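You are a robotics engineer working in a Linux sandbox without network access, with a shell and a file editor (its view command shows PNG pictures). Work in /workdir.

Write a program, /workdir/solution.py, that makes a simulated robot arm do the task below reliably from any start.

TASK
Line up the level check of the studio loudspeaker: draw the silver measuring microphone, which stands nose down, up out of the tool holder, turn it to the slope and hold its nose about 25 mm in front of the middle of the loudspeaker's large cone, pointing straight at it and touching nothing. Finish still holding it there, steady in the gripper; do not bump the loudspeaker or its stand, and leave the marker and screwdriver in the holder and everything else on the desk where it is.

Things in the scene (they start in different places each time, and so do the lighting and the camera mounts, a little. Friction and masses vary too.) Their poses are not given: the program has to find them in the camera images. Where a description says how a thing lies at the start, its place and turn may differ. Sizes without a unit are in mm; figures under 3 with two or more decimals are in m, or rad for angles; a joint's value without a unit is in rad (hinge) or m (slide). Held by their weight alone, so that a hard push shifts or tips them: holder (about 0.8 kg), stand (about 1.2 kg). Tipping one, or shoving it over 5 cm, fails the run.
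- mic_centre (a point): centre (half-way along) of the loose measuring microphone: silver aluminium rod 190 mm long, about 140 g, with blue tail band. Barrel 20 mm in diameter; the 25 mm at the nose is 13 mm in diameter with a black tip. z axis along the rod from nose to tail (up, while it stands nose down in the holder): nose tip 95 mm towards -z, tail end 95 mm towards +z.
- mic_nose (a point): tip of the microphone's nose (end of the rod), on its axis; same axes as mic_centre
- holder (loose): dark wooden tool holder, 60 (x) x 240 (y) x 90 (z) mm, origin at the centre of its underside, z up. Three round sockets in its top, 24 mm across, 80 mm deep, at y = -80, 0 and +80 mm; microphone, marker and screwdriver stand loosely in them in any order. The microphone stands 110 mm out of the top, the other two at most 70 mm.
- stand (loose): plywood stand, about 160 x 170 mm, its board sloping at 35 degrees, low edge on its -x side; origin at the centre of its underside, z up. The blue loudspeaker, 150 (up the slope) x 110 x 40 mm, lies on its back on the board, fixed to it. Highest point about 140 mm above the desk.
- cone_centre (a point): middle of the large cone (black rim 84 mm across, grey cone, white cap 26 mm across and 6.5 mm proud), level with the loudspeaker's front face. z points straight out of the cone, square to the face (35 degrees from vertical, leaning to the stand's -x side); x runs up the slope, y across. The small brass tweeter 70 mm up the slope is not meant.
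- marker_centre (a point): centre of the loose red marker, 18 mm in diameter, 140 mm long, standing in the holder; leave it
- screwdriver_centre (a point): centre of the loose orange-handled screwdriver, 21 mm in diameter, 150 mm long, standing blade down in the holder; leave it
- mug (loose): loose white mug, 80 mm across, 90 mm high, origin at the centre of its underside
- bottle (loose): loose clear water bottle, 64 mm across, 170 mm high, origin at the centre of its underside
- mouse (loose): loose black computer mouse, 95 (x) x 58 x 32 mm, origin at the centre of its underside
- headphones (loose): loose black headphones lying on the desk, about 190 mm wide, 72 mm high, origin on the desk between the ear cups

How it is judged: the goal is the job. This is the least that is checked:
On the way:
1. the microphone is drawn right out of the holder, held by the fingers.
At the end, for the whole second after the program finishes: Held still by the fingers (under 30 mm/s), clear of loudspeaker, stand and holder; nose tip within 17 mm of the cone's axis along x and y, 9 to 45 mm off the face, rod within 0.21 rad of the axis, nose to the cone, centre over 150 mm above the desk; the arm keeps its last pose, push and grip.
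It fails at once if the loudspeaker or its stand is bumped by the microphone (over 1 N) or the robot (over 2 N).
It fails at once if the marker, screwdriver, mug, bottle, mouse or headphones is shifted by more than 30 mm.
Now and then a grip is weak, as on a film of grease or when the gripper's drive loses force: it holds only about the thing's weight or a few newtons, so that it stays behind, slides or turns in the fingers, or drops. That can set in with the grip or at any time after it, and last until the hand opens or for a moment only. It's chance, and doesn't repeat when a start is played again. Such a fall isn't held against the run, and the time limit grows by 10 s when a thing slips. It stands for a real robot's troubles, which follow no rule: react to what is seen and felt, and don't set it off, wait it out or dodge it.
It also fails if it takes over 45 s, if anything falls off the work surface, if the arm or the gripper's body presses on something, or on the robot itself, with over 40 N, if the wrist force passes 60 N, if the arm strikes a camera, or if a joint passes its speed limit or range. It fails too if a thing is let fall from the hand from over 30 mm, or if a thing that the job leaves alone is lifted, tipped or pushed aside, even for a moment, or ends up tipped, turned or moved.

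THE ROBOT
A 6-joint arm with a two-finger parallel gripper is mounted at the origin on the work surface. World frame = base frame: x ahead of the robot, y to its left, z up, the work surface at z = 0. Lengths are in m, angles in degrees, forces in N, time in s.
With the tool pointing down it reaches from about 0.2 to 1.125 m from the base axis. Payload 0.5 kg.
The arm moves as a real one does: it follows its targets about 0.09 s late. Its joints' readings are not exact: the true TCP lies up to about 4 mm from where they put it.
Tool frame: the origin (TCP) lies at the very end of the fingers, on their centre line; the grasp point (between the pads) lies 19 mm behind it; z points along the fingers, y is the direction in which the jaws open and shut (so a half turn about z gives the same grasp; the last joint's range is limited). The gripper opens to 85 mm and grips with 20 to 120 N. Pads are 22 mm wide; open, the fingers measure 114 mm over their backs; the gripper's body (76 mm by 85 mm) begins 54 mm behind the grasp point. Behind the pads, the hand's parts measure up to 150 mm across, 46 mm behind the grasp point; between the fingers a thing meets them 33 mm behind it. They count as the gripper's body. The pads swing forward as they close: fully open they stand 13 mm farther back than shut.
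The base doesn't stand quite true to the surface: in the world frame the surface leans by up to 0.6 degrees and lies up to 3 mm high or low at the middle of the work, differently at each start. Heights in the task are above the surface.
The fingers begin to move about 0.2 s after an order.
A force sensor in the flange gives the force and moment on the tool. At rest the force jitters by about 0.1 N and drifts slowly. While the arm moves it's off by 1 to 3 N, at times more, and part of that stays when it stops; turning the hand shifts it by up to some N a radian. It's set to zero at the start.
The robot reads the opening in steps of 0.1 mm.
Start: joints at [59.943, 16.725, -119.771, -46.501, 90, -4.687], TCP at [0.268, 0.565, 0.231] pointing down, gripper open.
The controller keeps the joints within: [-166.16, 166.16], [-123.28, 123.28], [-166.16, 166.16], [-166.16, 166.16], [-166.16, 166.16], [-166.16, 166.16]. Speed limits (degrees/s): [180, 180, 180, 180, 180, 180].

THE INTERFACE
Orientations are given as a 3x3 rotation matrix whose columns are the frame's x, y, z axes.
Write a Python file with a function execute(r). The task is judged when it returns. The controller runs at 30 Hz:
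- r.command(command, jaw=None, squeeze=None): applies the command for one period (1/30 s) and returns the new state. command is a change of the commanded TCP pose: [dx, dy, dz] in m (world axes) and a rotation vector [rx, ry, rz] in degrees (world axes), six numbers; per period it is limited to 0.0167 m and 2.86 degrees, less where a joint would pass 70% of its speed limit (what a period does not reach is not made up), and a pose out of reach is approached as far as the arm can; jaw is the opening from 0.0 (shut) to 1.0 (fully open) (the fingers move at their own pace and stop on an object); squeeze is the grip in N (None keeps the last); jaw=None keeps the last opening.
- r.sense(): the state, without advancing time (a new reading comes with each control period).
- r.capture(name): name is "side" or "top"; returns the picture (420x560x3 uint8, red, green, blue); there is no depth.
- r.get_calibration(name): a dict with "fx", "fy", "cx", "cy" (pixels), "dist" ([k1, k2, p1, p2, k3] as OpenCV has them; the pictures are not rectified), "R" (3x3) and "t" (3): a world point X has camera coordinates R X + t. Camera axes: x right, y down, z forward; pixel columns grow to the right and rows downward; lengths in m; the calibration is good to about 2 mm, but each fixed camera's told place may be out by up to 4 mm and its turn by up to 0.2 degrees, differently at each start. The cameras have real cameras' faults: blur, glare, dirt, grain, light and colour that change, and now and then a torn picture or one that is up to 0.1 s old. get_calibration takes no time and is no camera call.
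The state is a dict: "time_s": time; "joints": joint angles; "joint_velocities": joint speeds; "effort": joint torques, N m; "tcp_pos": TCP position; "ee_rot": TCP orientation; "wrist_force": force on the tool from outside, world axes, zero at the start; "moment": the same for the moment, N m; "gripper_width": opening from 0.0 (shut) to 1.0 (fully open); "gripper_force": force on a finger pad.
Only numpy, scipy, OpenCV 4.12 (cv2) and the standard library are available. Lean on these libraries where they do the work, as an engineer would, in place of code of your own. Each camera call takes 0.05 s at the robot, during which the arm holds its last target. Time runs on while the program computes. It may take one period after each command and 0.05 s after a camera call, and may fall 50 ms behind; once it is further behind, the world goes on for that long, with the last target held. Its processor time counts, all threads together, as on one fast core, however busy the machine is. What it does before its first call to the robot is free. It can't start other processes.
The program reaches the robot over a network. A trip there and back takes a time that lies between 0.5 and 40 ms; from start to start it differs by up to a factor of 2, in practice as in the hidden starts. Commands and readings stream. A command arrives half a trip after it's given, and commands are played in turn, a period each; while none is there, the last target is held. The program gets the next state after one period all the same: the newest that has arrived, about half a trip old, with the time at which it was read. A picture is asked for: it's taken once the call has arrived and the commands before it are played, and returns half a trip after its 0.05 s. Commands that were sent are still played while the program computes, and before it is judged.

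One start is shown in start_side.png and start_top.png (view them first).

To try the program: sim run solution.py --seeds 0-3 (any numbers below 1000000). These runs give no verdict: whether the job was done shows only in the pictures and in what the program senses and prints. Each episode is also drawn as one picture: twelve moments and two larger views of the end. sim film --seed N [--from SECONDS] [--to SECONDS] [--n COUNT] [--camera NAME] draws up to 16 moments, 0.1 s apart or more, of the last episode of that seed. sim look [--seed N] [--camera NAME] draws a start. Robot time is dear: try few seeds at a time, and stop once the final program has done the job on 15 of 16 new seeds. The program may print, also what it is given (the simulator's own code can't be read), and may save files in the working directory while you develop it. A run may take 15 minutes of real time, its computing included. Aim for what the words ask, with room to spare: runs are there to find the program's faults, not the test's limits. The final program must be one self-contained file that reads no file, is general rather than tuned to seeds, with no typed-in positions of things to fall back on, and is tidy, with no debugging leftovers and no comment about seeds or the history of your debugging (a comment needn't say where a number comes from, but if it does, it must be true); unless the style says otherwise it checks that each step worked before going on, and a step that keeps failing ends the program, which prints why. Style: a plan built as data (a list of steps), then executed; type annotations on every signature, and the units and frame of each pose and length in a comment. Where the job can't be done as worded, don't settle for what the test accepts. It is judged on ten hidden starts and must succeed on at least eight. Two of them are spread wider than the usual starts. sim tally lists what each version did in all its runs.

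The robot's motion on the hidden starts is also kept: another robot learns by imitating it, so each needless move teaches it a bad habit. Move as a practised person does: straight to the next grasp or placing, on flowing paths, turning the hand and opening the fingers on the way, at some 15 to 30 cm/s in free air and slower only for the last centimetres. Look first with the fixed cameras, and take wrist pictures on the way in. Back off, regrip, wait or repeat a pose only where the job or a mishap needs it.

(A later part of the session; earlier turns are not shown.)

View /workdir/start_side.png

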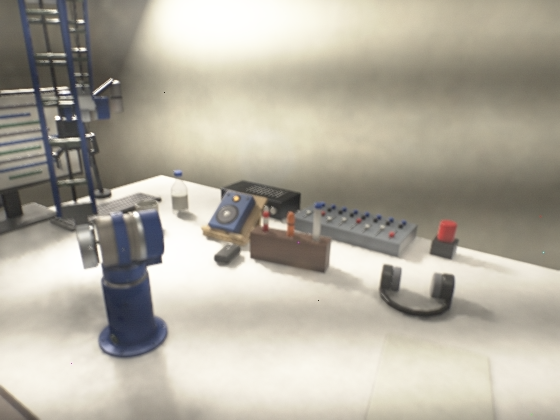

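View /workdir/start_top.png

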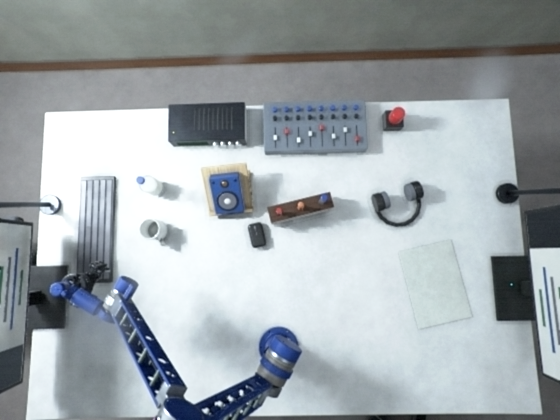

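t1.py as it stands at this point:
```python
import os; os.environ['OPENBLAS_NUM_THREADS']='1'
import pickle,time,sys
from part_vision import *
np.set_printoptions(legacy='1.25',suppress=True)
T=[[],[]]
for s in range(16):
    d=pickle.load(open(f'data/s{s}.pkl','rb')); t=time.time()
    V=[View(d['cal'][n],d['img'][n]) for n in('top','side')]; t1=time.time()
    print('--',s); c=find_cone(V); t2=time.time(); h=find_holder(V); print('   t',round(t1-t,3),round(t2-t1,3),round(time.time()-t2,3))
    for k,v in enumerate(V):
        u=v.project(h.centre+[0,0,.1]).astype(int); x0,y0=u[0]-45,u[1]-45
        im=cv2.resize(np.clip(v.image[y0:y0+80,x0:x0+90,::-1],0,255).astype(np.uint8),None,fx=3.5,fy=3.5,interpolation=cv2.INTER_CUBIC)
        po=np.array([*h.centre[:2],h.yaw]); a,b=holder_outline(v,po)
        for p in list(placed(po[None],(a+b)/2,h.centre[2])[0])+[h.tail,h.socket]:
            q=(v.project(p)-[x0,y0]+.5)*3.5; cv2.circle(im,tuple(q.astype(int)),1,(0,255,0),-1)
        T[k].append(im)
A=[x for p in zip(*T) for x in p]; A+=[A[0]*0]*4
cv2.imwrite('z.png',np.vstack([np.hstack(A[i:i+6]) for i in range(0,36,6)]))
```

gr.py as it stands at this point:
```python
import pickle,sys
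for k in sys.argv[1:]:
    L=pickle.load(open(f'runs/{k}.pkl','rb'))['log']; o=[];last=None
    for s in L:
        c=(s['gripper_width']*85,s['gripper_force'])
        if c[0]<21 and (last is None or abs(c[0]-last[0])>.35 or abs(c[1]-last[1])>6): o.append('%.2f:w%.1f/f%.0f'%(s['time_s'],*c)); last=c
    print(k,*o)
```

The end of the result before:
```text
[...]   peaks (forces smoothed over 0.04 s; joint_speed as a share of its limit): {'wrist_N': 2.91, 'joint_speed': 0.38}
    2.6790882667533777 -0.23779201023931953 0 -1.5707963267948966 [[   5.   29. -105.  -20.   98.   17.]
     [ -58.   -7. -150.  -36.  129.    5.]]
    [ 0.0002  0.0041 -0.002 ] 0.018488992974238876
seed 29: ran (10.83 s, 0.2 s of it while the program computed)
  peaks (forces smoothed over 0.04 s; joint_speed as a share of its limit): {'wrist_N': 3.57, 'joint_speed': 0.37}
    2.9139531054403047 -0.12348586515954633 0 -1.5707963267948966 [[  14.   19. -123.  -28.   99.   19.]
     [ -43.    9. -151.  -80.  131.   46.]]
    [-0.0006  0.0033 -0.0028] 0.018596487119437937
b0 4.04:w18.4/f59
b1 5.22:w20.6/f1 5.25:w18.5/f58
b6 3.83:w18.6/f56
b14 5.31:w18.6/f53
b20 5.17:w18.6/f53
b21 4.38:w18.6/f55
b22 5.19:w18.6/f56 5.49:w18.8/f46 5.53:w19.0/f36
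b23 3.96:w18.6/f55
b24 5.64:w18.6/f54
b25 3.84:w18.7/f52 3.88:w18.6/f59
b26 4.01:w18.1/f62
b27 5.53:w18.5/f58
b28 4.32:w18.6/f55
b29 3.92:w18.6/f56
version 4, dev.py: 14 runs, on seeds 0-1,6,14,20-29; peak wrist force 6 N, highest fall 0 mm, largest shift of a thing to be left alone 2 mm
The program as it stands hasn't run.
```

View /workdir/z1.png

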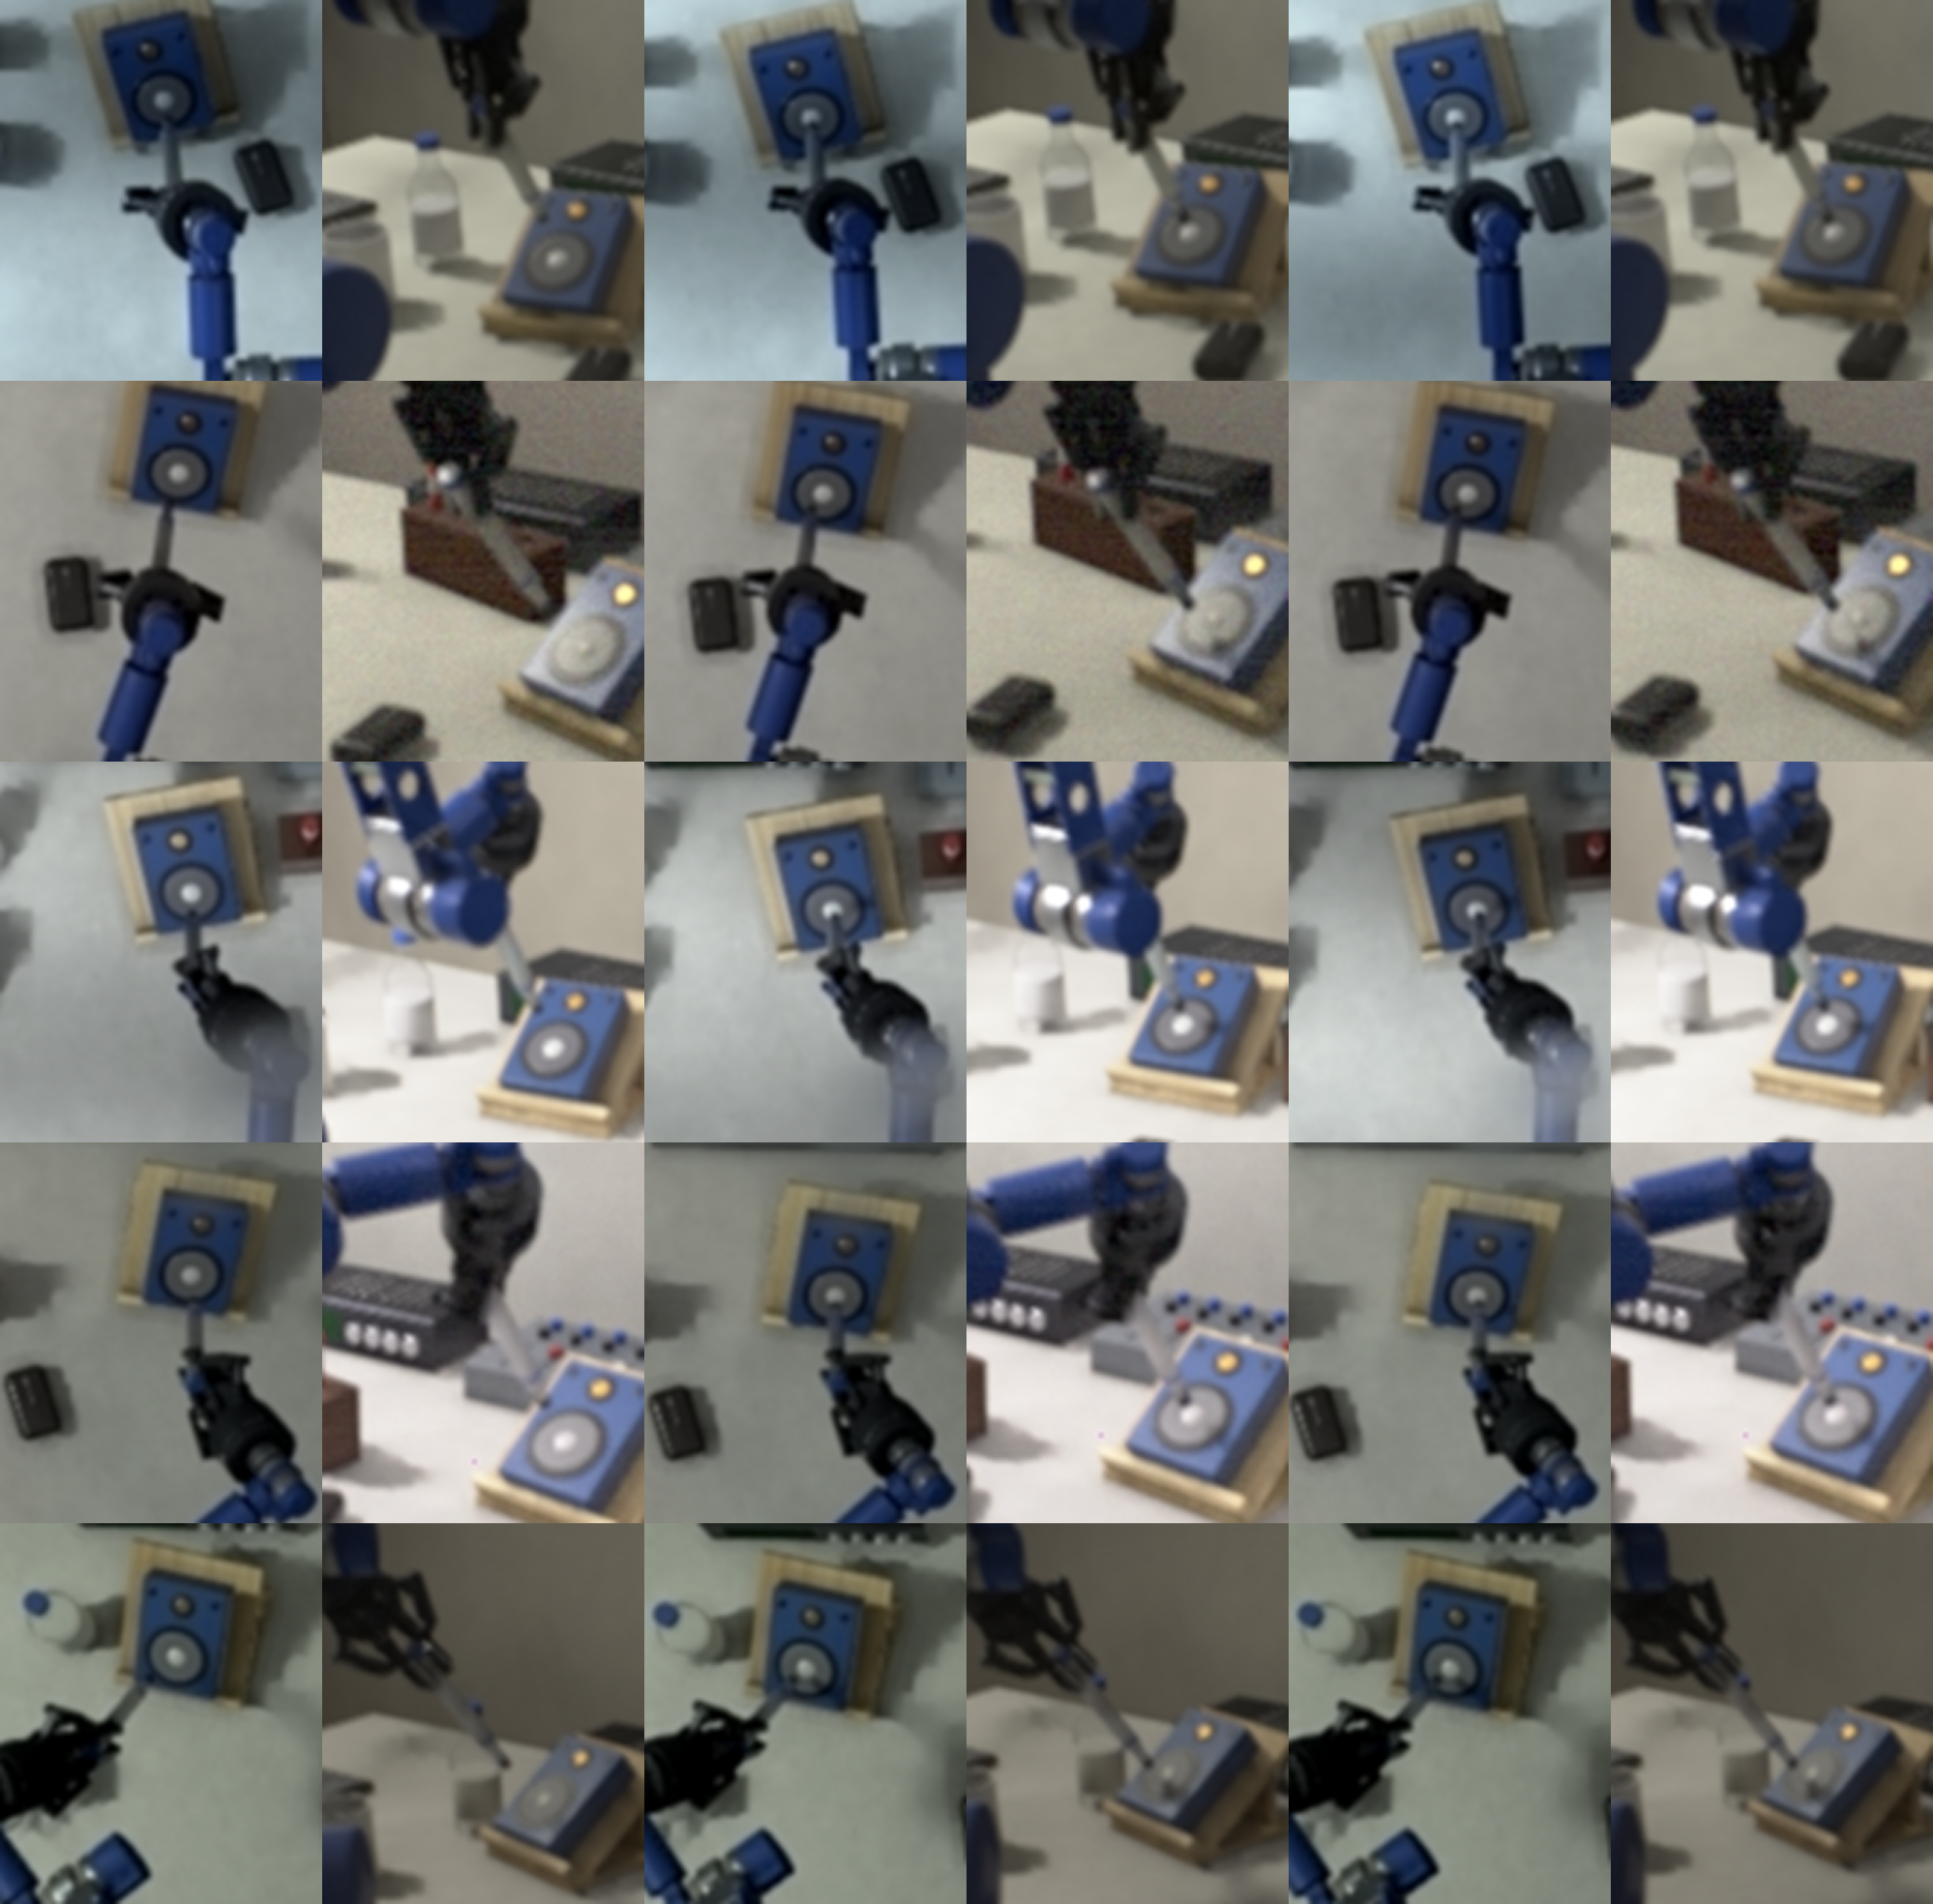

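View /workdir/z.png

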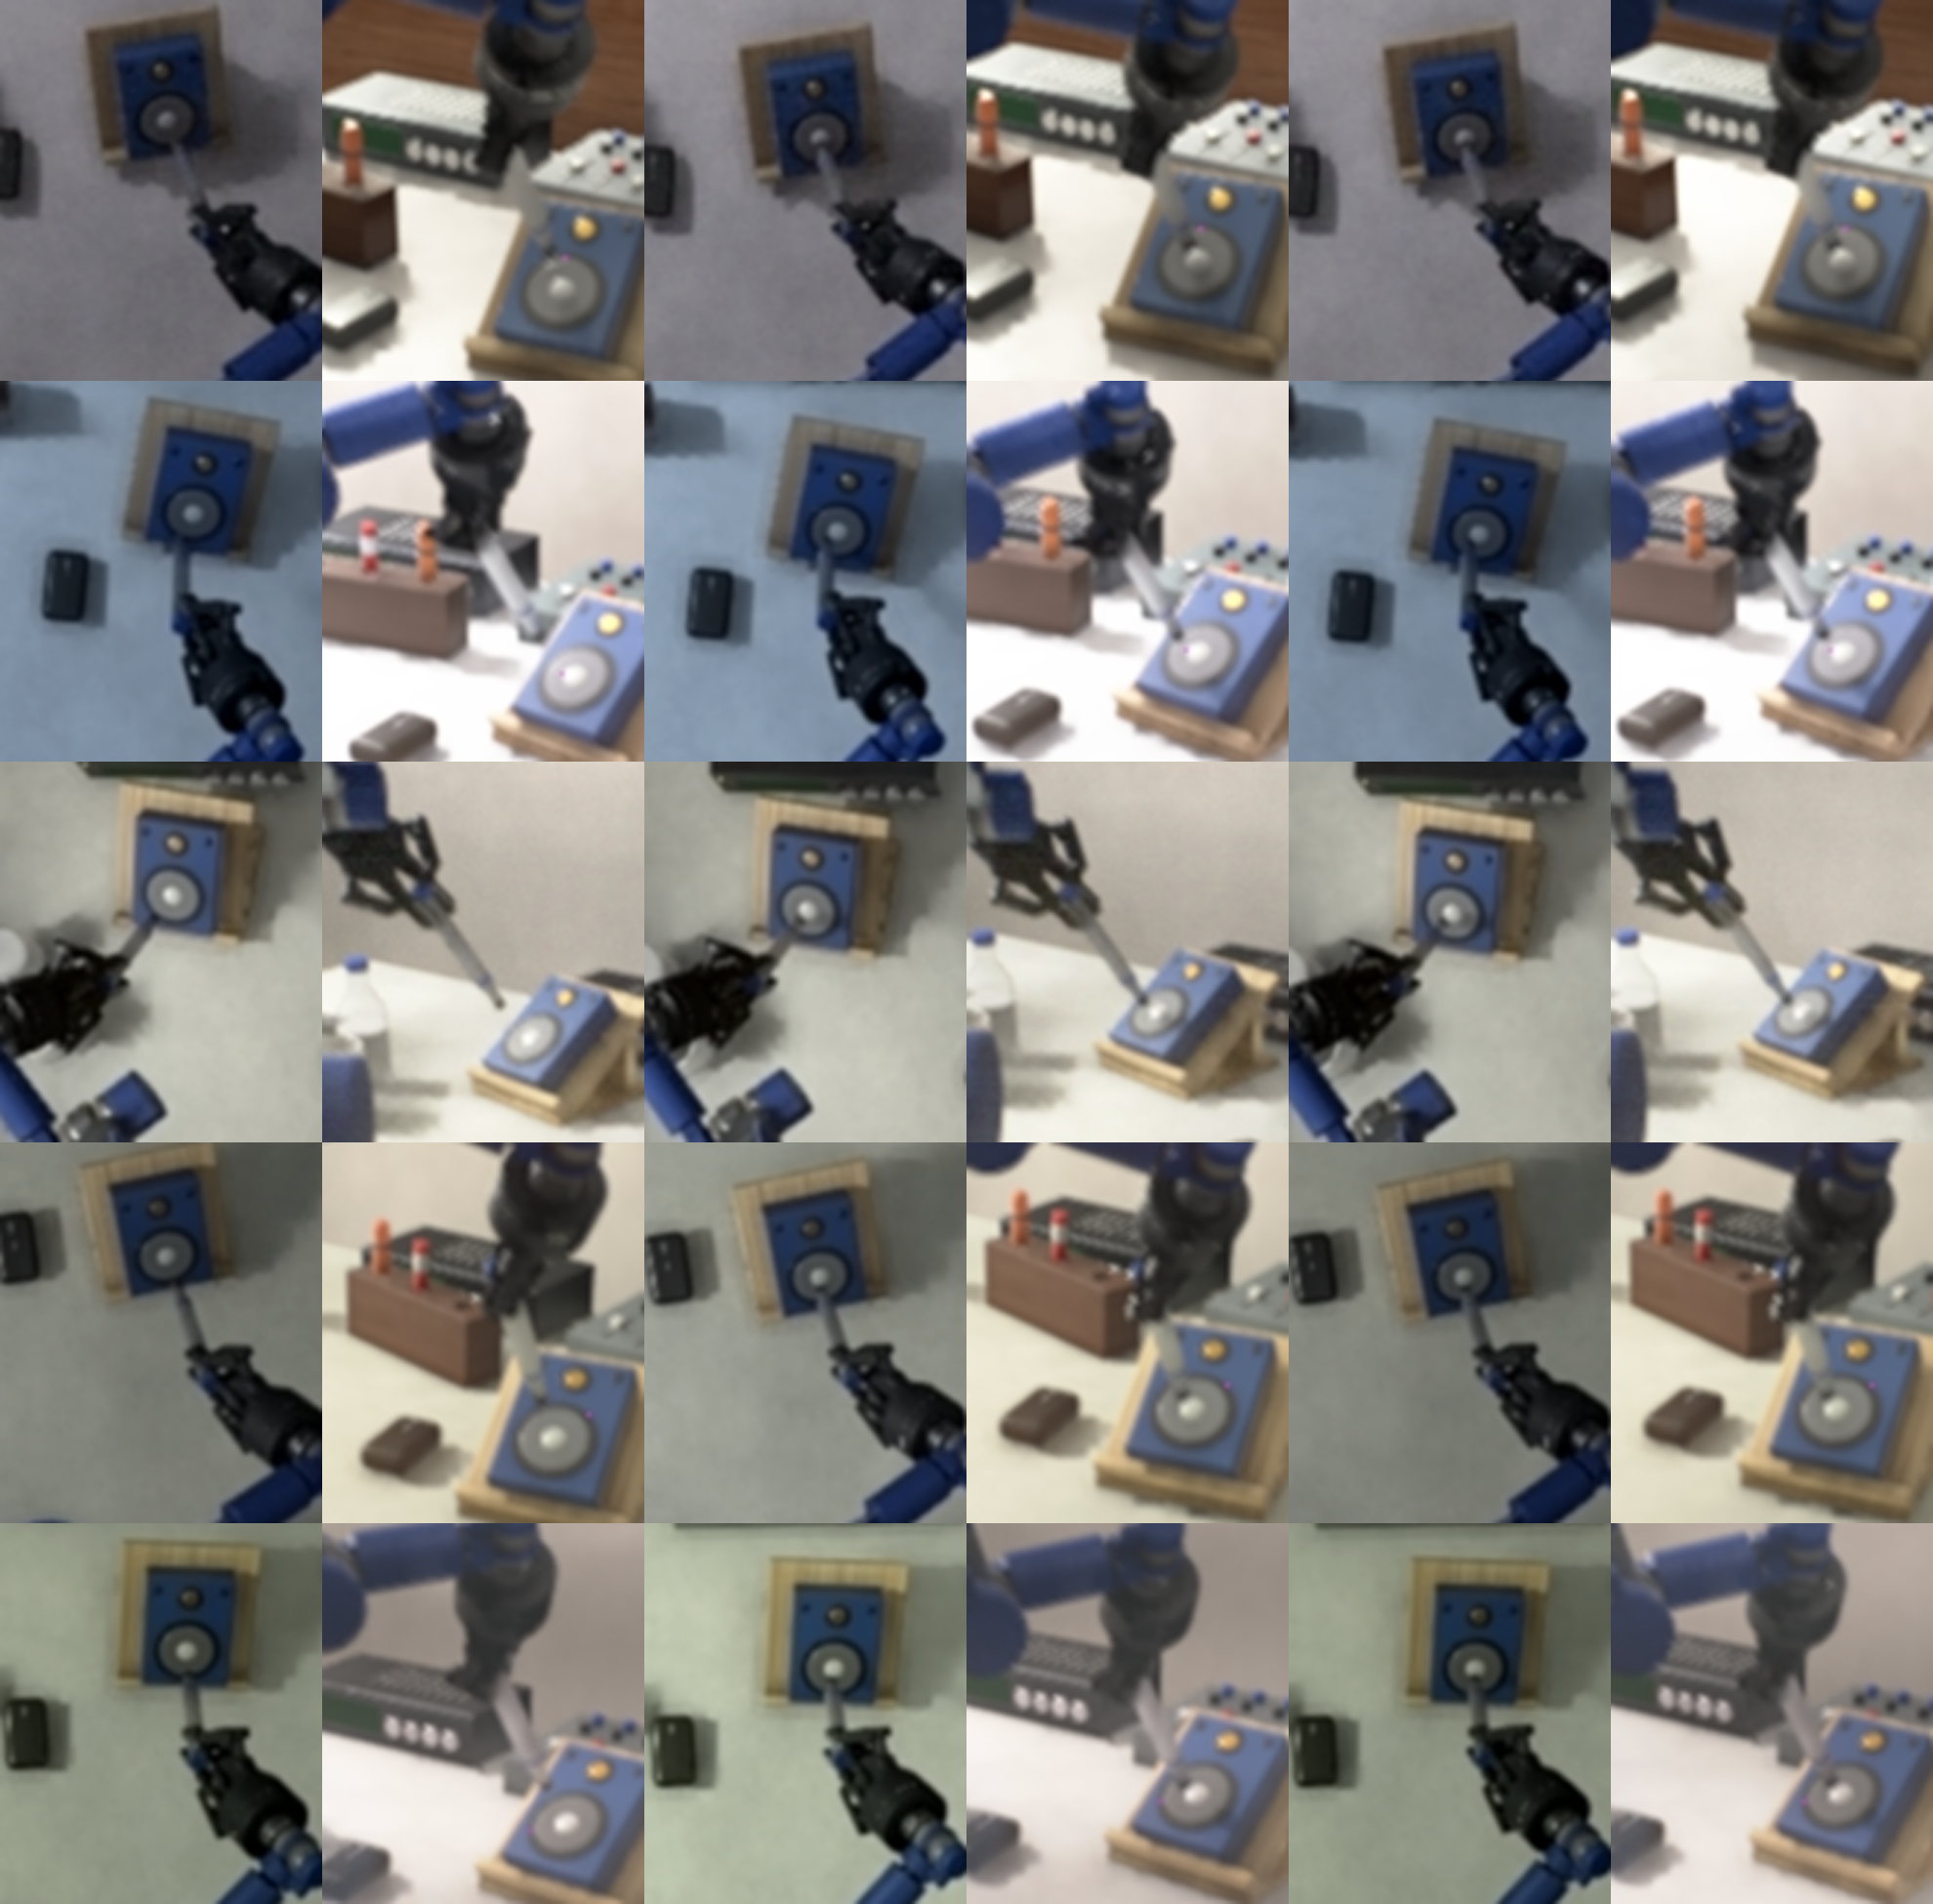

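```bash
cd /workdir; cat > part_hand.py <<'E'


# ---------------------------------------------------------------------------------------------
# The microphone in the hand. Its frame has the origin at the nose tip and z towards the tail.

class Change:
    """What a view shows that its first picture did not, with the light matched round a world point."""

    def __init__(self, view: View, first: View, near: Array) -> None:
        self.view = view
        size = view.image.shape[1::-1]
        low, high = (np.clip(view.project(near).astype(int) + margin, 0, size) for margin in (-60, 60))
        window = np.s_[low[1]:high[1]:2, low[0]:high[0]:2]
        self.behind = first.log + np.median((view.log[window] - first.log[window]).reshape(-1, 3), 0)
        gap = cv2.GaussianBlur(view.log - self.behind, (0, 0), 0.7)
        squared = cv2.transform(gap * gap, np.full((1, 3), 1 / 3, np.float32))
        self.noise = 0.08 ** 2 + 4.0 * float(np.median(squared[window]))
        self.changed = squared / (squared + self.noise)    # 0 to 1

    def strip(self, noses: Array, axes: Array, along: Array, across: Array) -> Array:
        """World points (n, along * across, 3) on n strips that lie along rods and face the camera."""
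        grid = mesh(along, across)
        return (noses[:, None] + grid[:, :1] * axes[:, None]
                + grid[:, 1:] * self.view.across(noses, axes)[:, None])

    def barrel(self, noses: Array, axes: Array, along: Array) -> Array:
        """How clearly a new stripe of the barrel's width (up to 1) lies along each rod."""
        points = self.strip(noses, axes, along, np.array([-0.015, -0.007, 0.0, 0.007, 0.015]))
        changed = self.view.sample(self.changed, points).reshape(len(noses), -1, 5)
        return changed.mean(1) @ np.array([-0.5, 0.35, 0.3, 0.35, -0.5])

    def tip(self, nose: Array, axis: Array, shifts: Array) -> Array:
        """Evidence for the nose tip lying at each shift (m, towards the tail) from `nose`."""
        along, across = np.arange(shifts[0] - 0.006, shifts[-1] + 0.045, 0.002), np.arange(-0.012, 0.0121, 0.002)
        points = self.strip(nose[None], axis[None], along, across)
        now, behind = (np.exp(self.view.sample(image, points)).reshape(len(along), -1, 3)
                       for image in (self.view.log, self.behind))
        silver = np.median(now[-15:, 4:9].reshape(-1, 3), 0)
        shortening = np.linalg.norm(np.cross(axis, unit(nose - self.view.origin)))
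        s = (along[None, :, None] - shifts[:, None, None]) * shortening

        def beyond(edge: float) -> Array:
            return 0.5 + 0.5 * np.tanh((s - edge * shortening) / 0.003)

        radius = NOSE_RADIUS + (MIC_RADIUS - NOSE_RADIUS) * beyond(NOSE_LENGTH)
        cover = (beyond(-0.001) * (0.5 + 0.5 * np.tanh((radius - np.abs(across)) / 0.003)))[..., None]
        colour = silver * (0.3 + 0.7 * beyond(0.005))[..., None]
        misfit = (np.log((cover * colour + (1 - cover) * behind) / now) ** 2).mean(3)
        return -np.log1p(misfit / self.noise).sum((1, 2)) * shortening


def find_held_mic(changes: list[Change], biases: list[Array], tcp: Pose, guess: Pose) -> Pose | None:
    """The microphone's pose (world), which may have slid or swung about the jaws' axis from `guess`.

    `biases` (m, world) are how far each camera misplaces things near the cone.
    """
    pad, jaw_axis, axis = tcp.pos - PAD_DEPTH * tcp.rot[:, 2], tcp.rot[:, 1], guess.rot[:, 2]
    sideways = np.cross(jaw_axis, axis)
    reach = (pad - guess.pos) @ axis
    crossing = guess.pos + reach * axis

    def rods(rows: Array) -> tuple[Array, Array]:
        """Noses and axes for rows of swing (rad), and shift along the jaws' axis and square to it (m)."""
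        axes = np.cos(rows[:, :1]) * axis + np.sin(rows[:, :1]) * sideways
        return crossing + rows[:, 1:2] * jaw_axis + rows[:, 2:] * sideways - reach * axes, axes

    def score(rows: Array) -> Array:
        noses, axes = rods(rows)
        along = np.linspace(0.035, reach - 0.035, 16)
        seen = sum(change.barrel(noses + bias, axes, along) for change, bias in zip(changes, biases))
        return seen - 0.15 * np.abs(rows[:, 0]) - 0.04 * ((rows[:, 1:] / 0.006) ** 2).sum(1)

    rows = mesh(np.arange(-0.6, 0.61, 0.03), np.arange(-0.008, 0.0081, 0.004), np.array([-0.005, 0.0, 0.005]))
    row, value = climb(score, rows[score(rows).argmax()], np.array([0.015, 0.002, 0.002]), 5)
    (nose,), (new_axis,) = rods(row[None])
    shifts = np.arange(reach - MIC_LENGTH - 0.016, 0.0151, 0.001)
    tips = [change.tip(nose + bias, new_axis, shifts) for change, bias in zip(changes, biases)] #DBG
    evidence = sum(change.tip(nose + bias, new_axis, shifts) for change, bias in zip(changes, biases))
    shift = shifts[np.argmax(evidence - 300.0 * np.abs(shifts))]
    global DBG; DBG=(value,row,shift,[shifts[t.argmax()] for t in tips],evidence.max()-evidence[np.abs(shifts-shift)>.008].max()) #DBG
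    if value < 0.3:
        return None
    return Pose(nose + shift * new_axis, Rotation.from_rotvec(row[0] * np.cross(axis, sideways)).as_matrix() @ guess.rot)
E
cat > t4.py <<'E'
import os; os.environ['OPENBLAS_NUM_THREADS']='1'
import pickle,time,sys
exec(open('lib.py').read()+open('part_hand.py').read())
np.set_printoptions(legacy='1.25',suppress=True,precision=1,linewidth=200)
T=[]
for k in 'b0 b1 b6 b14 b20 b21 b22 b23 b24 b25 b26 b27 b28 b29'.split():
    d=pickle.load(open(f'runs/{k}.pkl','rb')); m=Pose(*pickle.load(open(f'runs/{k}.m','rb'))['m']); P=d['pics']
    V0=[View(d['cal'][n],[p[1] for p in P[i:i+3]]) for n,i in(('top',0),('side',3))]; c=find_cone(V0)
    bias=[s-c.centre for s in c.seen]
    for j in (6,8,10):
        V=[View(d['cal'][p[0]],[p[1]]) for p in P[j:j+2]]; st=P[j+1][2]; tcp=Pose(st['tcp_pos'],st['ee_rot']); g=tcp@m
        t=time.time(); C=[Change(v,f,g.pos) for v,f in zip(V,V0)]; o=find_held_mic(C,bias,tcp,g); t=time.time()-t; D=DBG
        if o is None: print(k,j,'none',D); continue
        # wrong prior: pretend that it sat 14 mm deeper and swung
        pad=tcp.pos-.019*tcp.rot[:,2]; R=Rotation.from_rotvec(.2*tcp.rot[:,1]).as_matrix()
        g2=Pose(pad+R@(g.pos+.02*g.rot[:,2]-pad),R@g.rot); o2=find_held_mic(C,bias,tcp,g2)
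        print(k,j,'v%.2f sw%.3f'%(D[0],D[1][0]),D[1][1:]*1e3,'slide %.0f'%(D[2]*1e3),np.array(D[3])*1e3,'marg %.0f'%D[4],'nose/cone',c.rot.T@(o.pos-c.centre)*1e3,'d2 %.0f'%(np.linalg.norm(o2.pos-o.pos)*1e3),'t%.3f'%t)
        if j<10:
          for v,b in zip(V,bias):
            u=v.project(g.pos+.04*g.rot[:,2]).astype(int)-30; im=cv2.resize(v.image[u[1]:u[1]+60,u[0]:u[0]+60,::-1].astype(np.uint8),None,fx=4,fy=4,interpolation=cv2.INTER_CUBIC)
            for s in(0,.025,.06,.1): cv2.circle(im,tuple(((v.project(o.pos+b+s*o.rot[:,2])-u+.5)*4).astype(int)),1,(0,255,0),-1)
            T.append(im)
cv2.imwrite('z.png',np.vstack([np.hstack(T[i:i+8]) for i in range(0,len(T)-7,8)]))
E
python3 t4.py
```

View /workdir/z.png

```text
b0 6 v1.39 sw-0.013 [0.7 1.5] slide 5 [-7.  6.] marg 38 nose/cone [-0.7  6.3 70. ] d2 2 t0.027
b0 8 v1.26 sw-0.018 [-0.1  4. ] slide -1 [-3.  5.] marg 38 nose/cone [-2.8 12.  22.1] d2 6 t0.026
b0 10 v1.23 sw-0.013 [0.1 4.2] slide -1 [-4.  5.] marg 35 nose/cone [-3.7 11.7 22. ] d2 1 t0.024
b1 6 v0.85 sw0.101 [-4.2  1.9] slide 9 [8. 9.] marg 87 nose/cone [-5.6 13.4 74.4] d2 22 t0.026
b1 8 v1.07 sw0.083 [-4.9 -0.9] slide 15 [15. 15.] marg 64 nose/cone [-3.2 14.3 38.1] d2 1 t0.023
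b1 10 v1.05 sw0.084 [-3.7 -3. ] slide 9 [ 8. 10.] marg 67 nose/cone [-1.3 17.6 32.1] d2 2 t0.024
b6 6 v1.08 sw0.015 [-2.3  3.6] slide 7 [15.  7.] marg 26 nose/cone [ 0.6  5.3 72.1] d2 2 t0.023
b6 8 v0.87 sw-0.010 [-4.9  2. ] slide 3 [4. 2.] marg 73 nose/cone [-1.7  9.1 26.6] d2 5 t0.023
b6 10 v1.19 sw-0.013 [-2.   1.6] slide 3 [-1.  4.] marg 97 nose/cone [-5.   7.8 26.5] d2 4 t0.024
b14 6 v1.39 sw0.041 [-4.  -1.5] slide 2 [-1.  3.] marg 84 nose/cone [ 4.3 10.  67.5] d2 2 t0.026
b14 8 v1.22 sw0.057 [-4.2  0. ] slide 10 [12. 10.] marg 55 nose/cone [ 1.6  7.8 33.7] d2 3 t0.024
b14 10 v0.94 sw0.080 [-3.9  2.8] slide 9 [12.  9.] marg 48 nose/cone [ 2.3  7.9 33. ] d2 2 t0.025
b20 6 v1.41 sw0.046 [ 1.7 -3.2] slide 6 [1. 6.] marg 74 nose/cone [ 7.4 -6.3 71.3] d2 3 t0.023
b20 8 v1.04 sw0.021 [ 0.7 -5.2] slide 2 [ 0. 13.] marg 11 nose/cone [ 2.6 -2.8 25.4] d2 12 t0.024
b20 10 v1.07 sw0.026 [-1.  -5.3] slide 2 [6. 1.] marg 11 nose/cone [ 3.4 -1.8 25.4] d2 7 t0.023
b21 6 v1.27 sw-0.001 [-8.5 -1.6] slide -10 [ 15. -13.] marg 76 nose/cone [ 0.7  8.3 55.2] d2 2 t0.024
b21 8 v1.04 sw-0.084 [-8.7 -5. ] slide -1 [-12.  15.] marg 30 nose/cone [-13.6  10.9  23.5] d2 11 t0.024
b21 10 v1.06 sw-0.069 [-8.7 -5. ] slide 0 [-6. 10.] marg 18 nose/cone [-11.8  10.8  24.3] d2 3 t0.024
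b22 6 v0.77 sw-0.057 [-1.1 -4. ] slide 5 [-1.  5.] marg 22 nose/cone [ 2.7  0.7 72.9] d2 7 t0.024
b22 8 v0.42 sw-0.134 [-6.  -5.2] slide -4 [-38.  -3.] marg 19 nose/cone [10.1 12.4 22.5] d2 1 t0.022
b22 10 v0.40 sw-0.110 [-4.7 -3. ] slide 4 [-38.   5.] marg 10 nose/cone [ 9.5  9.5 29.9] d2 6 t0.024
b23 6 v1.18 sw0.034 [-0.3 -0.1] slide 2 [0. 3.] marg 98 nose/cone [-0.9 -4.  67.3] d2 2 t0.026
b23 8 v1.11 sw0.004 [1.  1.5] slide 0 [ 1. -3.] marg 65 nose/cone [ 0.2  1.7 23.2] d2 2 t0.024
b23 10 v1.08 sw0.011 [2.6 0.5] slide 0 [-6.  1.] marg 60 nose/cone [-0.5 -1.3 23.2] d2 2 t0.022
b24 6 v1.17 sw0.072 [-4.1 -5.7] slide 0 [ 7. -1.] marg 79 nose/cone [-4.4 15.5 63.7] d2 2 t0.025
b24 8 v1.24 sw0.071 [-5.4 -5. ] slide -2 [-7. -2.] marg 95 nose/cone [-7.9 12.7 19.5] d2 5 t0.024
b24 10 v1.02 sw0.067 [-4.6 -5.3] slide -1 [-3. -1.] marg 71 nose/cone [-6.9 12.3 20.5] d2 2 t0.024
b25 6 v0.66 sw0.064 [ 1.5 -0.7] slide 13 [12. 13.] marg 48 nose/cone [-0.9 -8.2 77.9] d2 8 t0.024
b25 8 v0.57 sw0.017 [ 1.1 -1.5] slide 4 [-7.  6.] marg 1 nose/cone [-1.9  1.  26.5] d2 8 t0.025
b25 10 v0.40 sw-0.003 [-1.6 -1.3] slide 3 [5. 3.] marg 30 nose/cone [ 0.8  4.3 25.5] d2 9 t0.022
b26 6 v1.20 sw0.034 [-4.6 -3.5] slide 8 [7. 8.] marg 93 nose/cone [-6.1 11.6 73.3] d2 2 t0.024
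b26 8 v1.05 sw0.084 [-4.4 -4.2] slide 15 [15. -6.] marg 31 nose/cone [-3.4 18.5 39. ] d2 8 t0.024
b26 10 v1.05 sw0.069 [-4.  -5.1] slide 2 [15.  1.] marg 8 nose/cone [-1.9 17.4 25.7] d2 23 t0.023
b27 6 v1.52 sw0.016 [-2.7 -3. ] slide 2 [7. 2.] marg 56 nose/cone [-3.2  3.8 65.6] d2 1 t0.022
b27 8 v1.28 sw0.036 [-4.2  0. ] slide 1 [-3.  1.] marg 106 nose/cone [-4.5  5.6 22.7] d2 0 t0.022
b27 10 v1.22 sw0.017 [-4.7 -1.4] slide 2 [-1.  3.] marg 82 nose/cone [-4.2  4.6 23.8] d2 1 t0.023
b28 6 v0.91 sw-0.011 [-1.9  0.2] slide 1 [ 1. -0.] marg 61 nose/cone [ 2.8  4.6 65.2] d2 24 t0.026
b28 8 v0.79 sw-0.015 [-1.6  2. ] slide 9 [11.  1.] marg 40 nose/cone [ 1.2  9.3 31.7] d2 23 t0.024
b28 10 v0.80 sw-0.012 [-2.3  2. ] slide 10 [12. -1.] marg 27 nose/cone [ 1.8  8.8 32.7] d2 23 t0.024
b29 6 v1.24 sw0.027 [2. 0.] slide 3 [-9.  4.] marg 61 nose/cone [-2.7 -1.2 68.1] d2 2 t0.023
b29 8 v1.07 sw-0.000 [1.6 1. ] slide -0 [-3.  2.] marg 41 nose/cone [-5.1  4.7 23.2] d2 5 t0.024
b29 10 v0.84 sw0.018 [-1.9  2.2] slide 0 [ 0. -1.] marg 54 nose/cone [ 0.5  1.3 23.3] d2 2 t0.025
```

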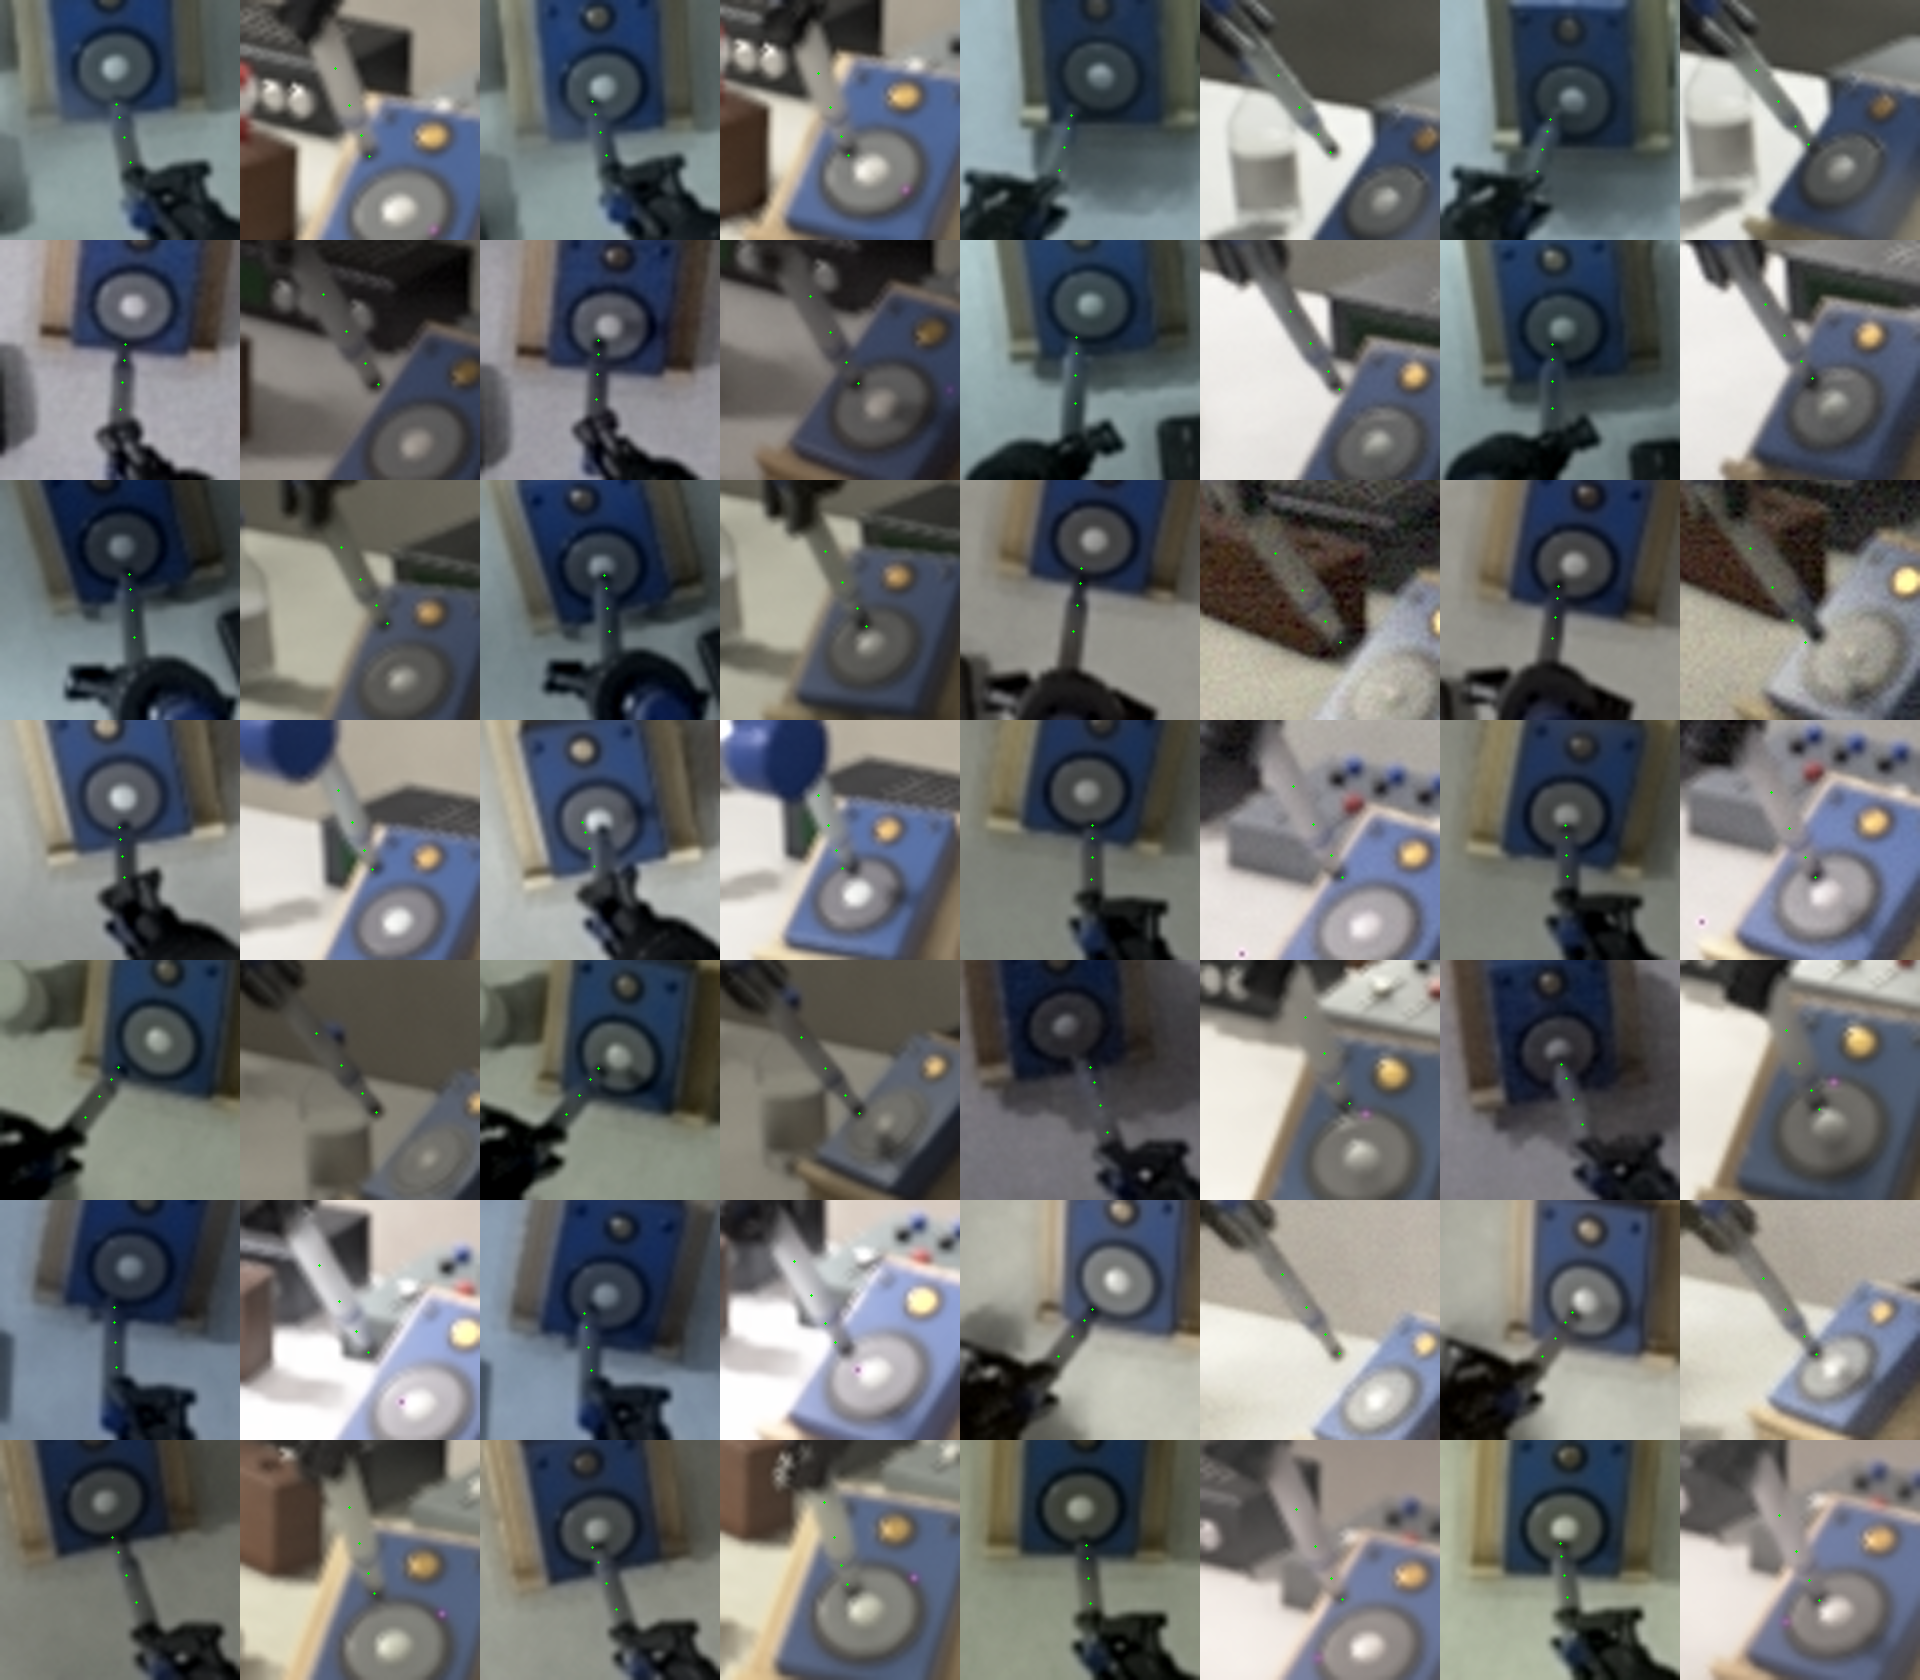

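```bash
cd /workdir; cat > t5.py <<'E'
import pickle
exec(open('lib.py').read()+open('part_hand.py').read())
T=[]
for k in 'b27 b1 b24 b6 b14 b26 b28'.split():
    d=pickle.load(open(f'runs/{k}.pkl','rb')); m=Pose(*pickle.load(open(f'runs/{k}.m','rb'))['m']); P=d['pics']
    V0=[View(d['cal'][n],[p[1] for p in P[i:i+3]]) for n,i in(('top',0),('side',3))]; c=find_cone(V0)
    bias=[s-c.centre for s in c.seen]; j=6
    V=[View(d['cal'][p[0]],[p[1]]) for p in P[j:j+2]]; st=P[j+1][2]; tcp=Pose(st['tcp_pos'],st['ee_rot']); g=tcp@m
    C=[Change(v,f,g.pos) for v,f in zip(V,V0)]; o=find_held_mic(C,bias,tcp,g); row=[]
    for ch,b in zip(C,bias):
        al=np.arange(-.02,.13,.00025); ac=np.arange(-.025,.025,.00025)
        pts=ch.strip((o.pos+b)[None],o.rot[:,2][None],al,ac).reshape(len(al),len(ac),3)
        im=ch.view.sample(ch.view.image,pts).transpose(1,0,2)[...,::-1]; im=np.ascontiguousarray(np.clip(im*230/im.max(),0,255).astype(np.uint8))
        for x in range(0,600,40): im[:10+10*(x==80),x]=(0,255,0)
        row.append(im)
    row.append(np.dstack([ch.view.sample(ch.changed,pts).T*255]*3).astype(np.uint8))
    T.append(np.hstack(row))
cv2.imwrite('z.png',np.vstack(T))
E
python3 t5.py
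```

View /workdir/z.png

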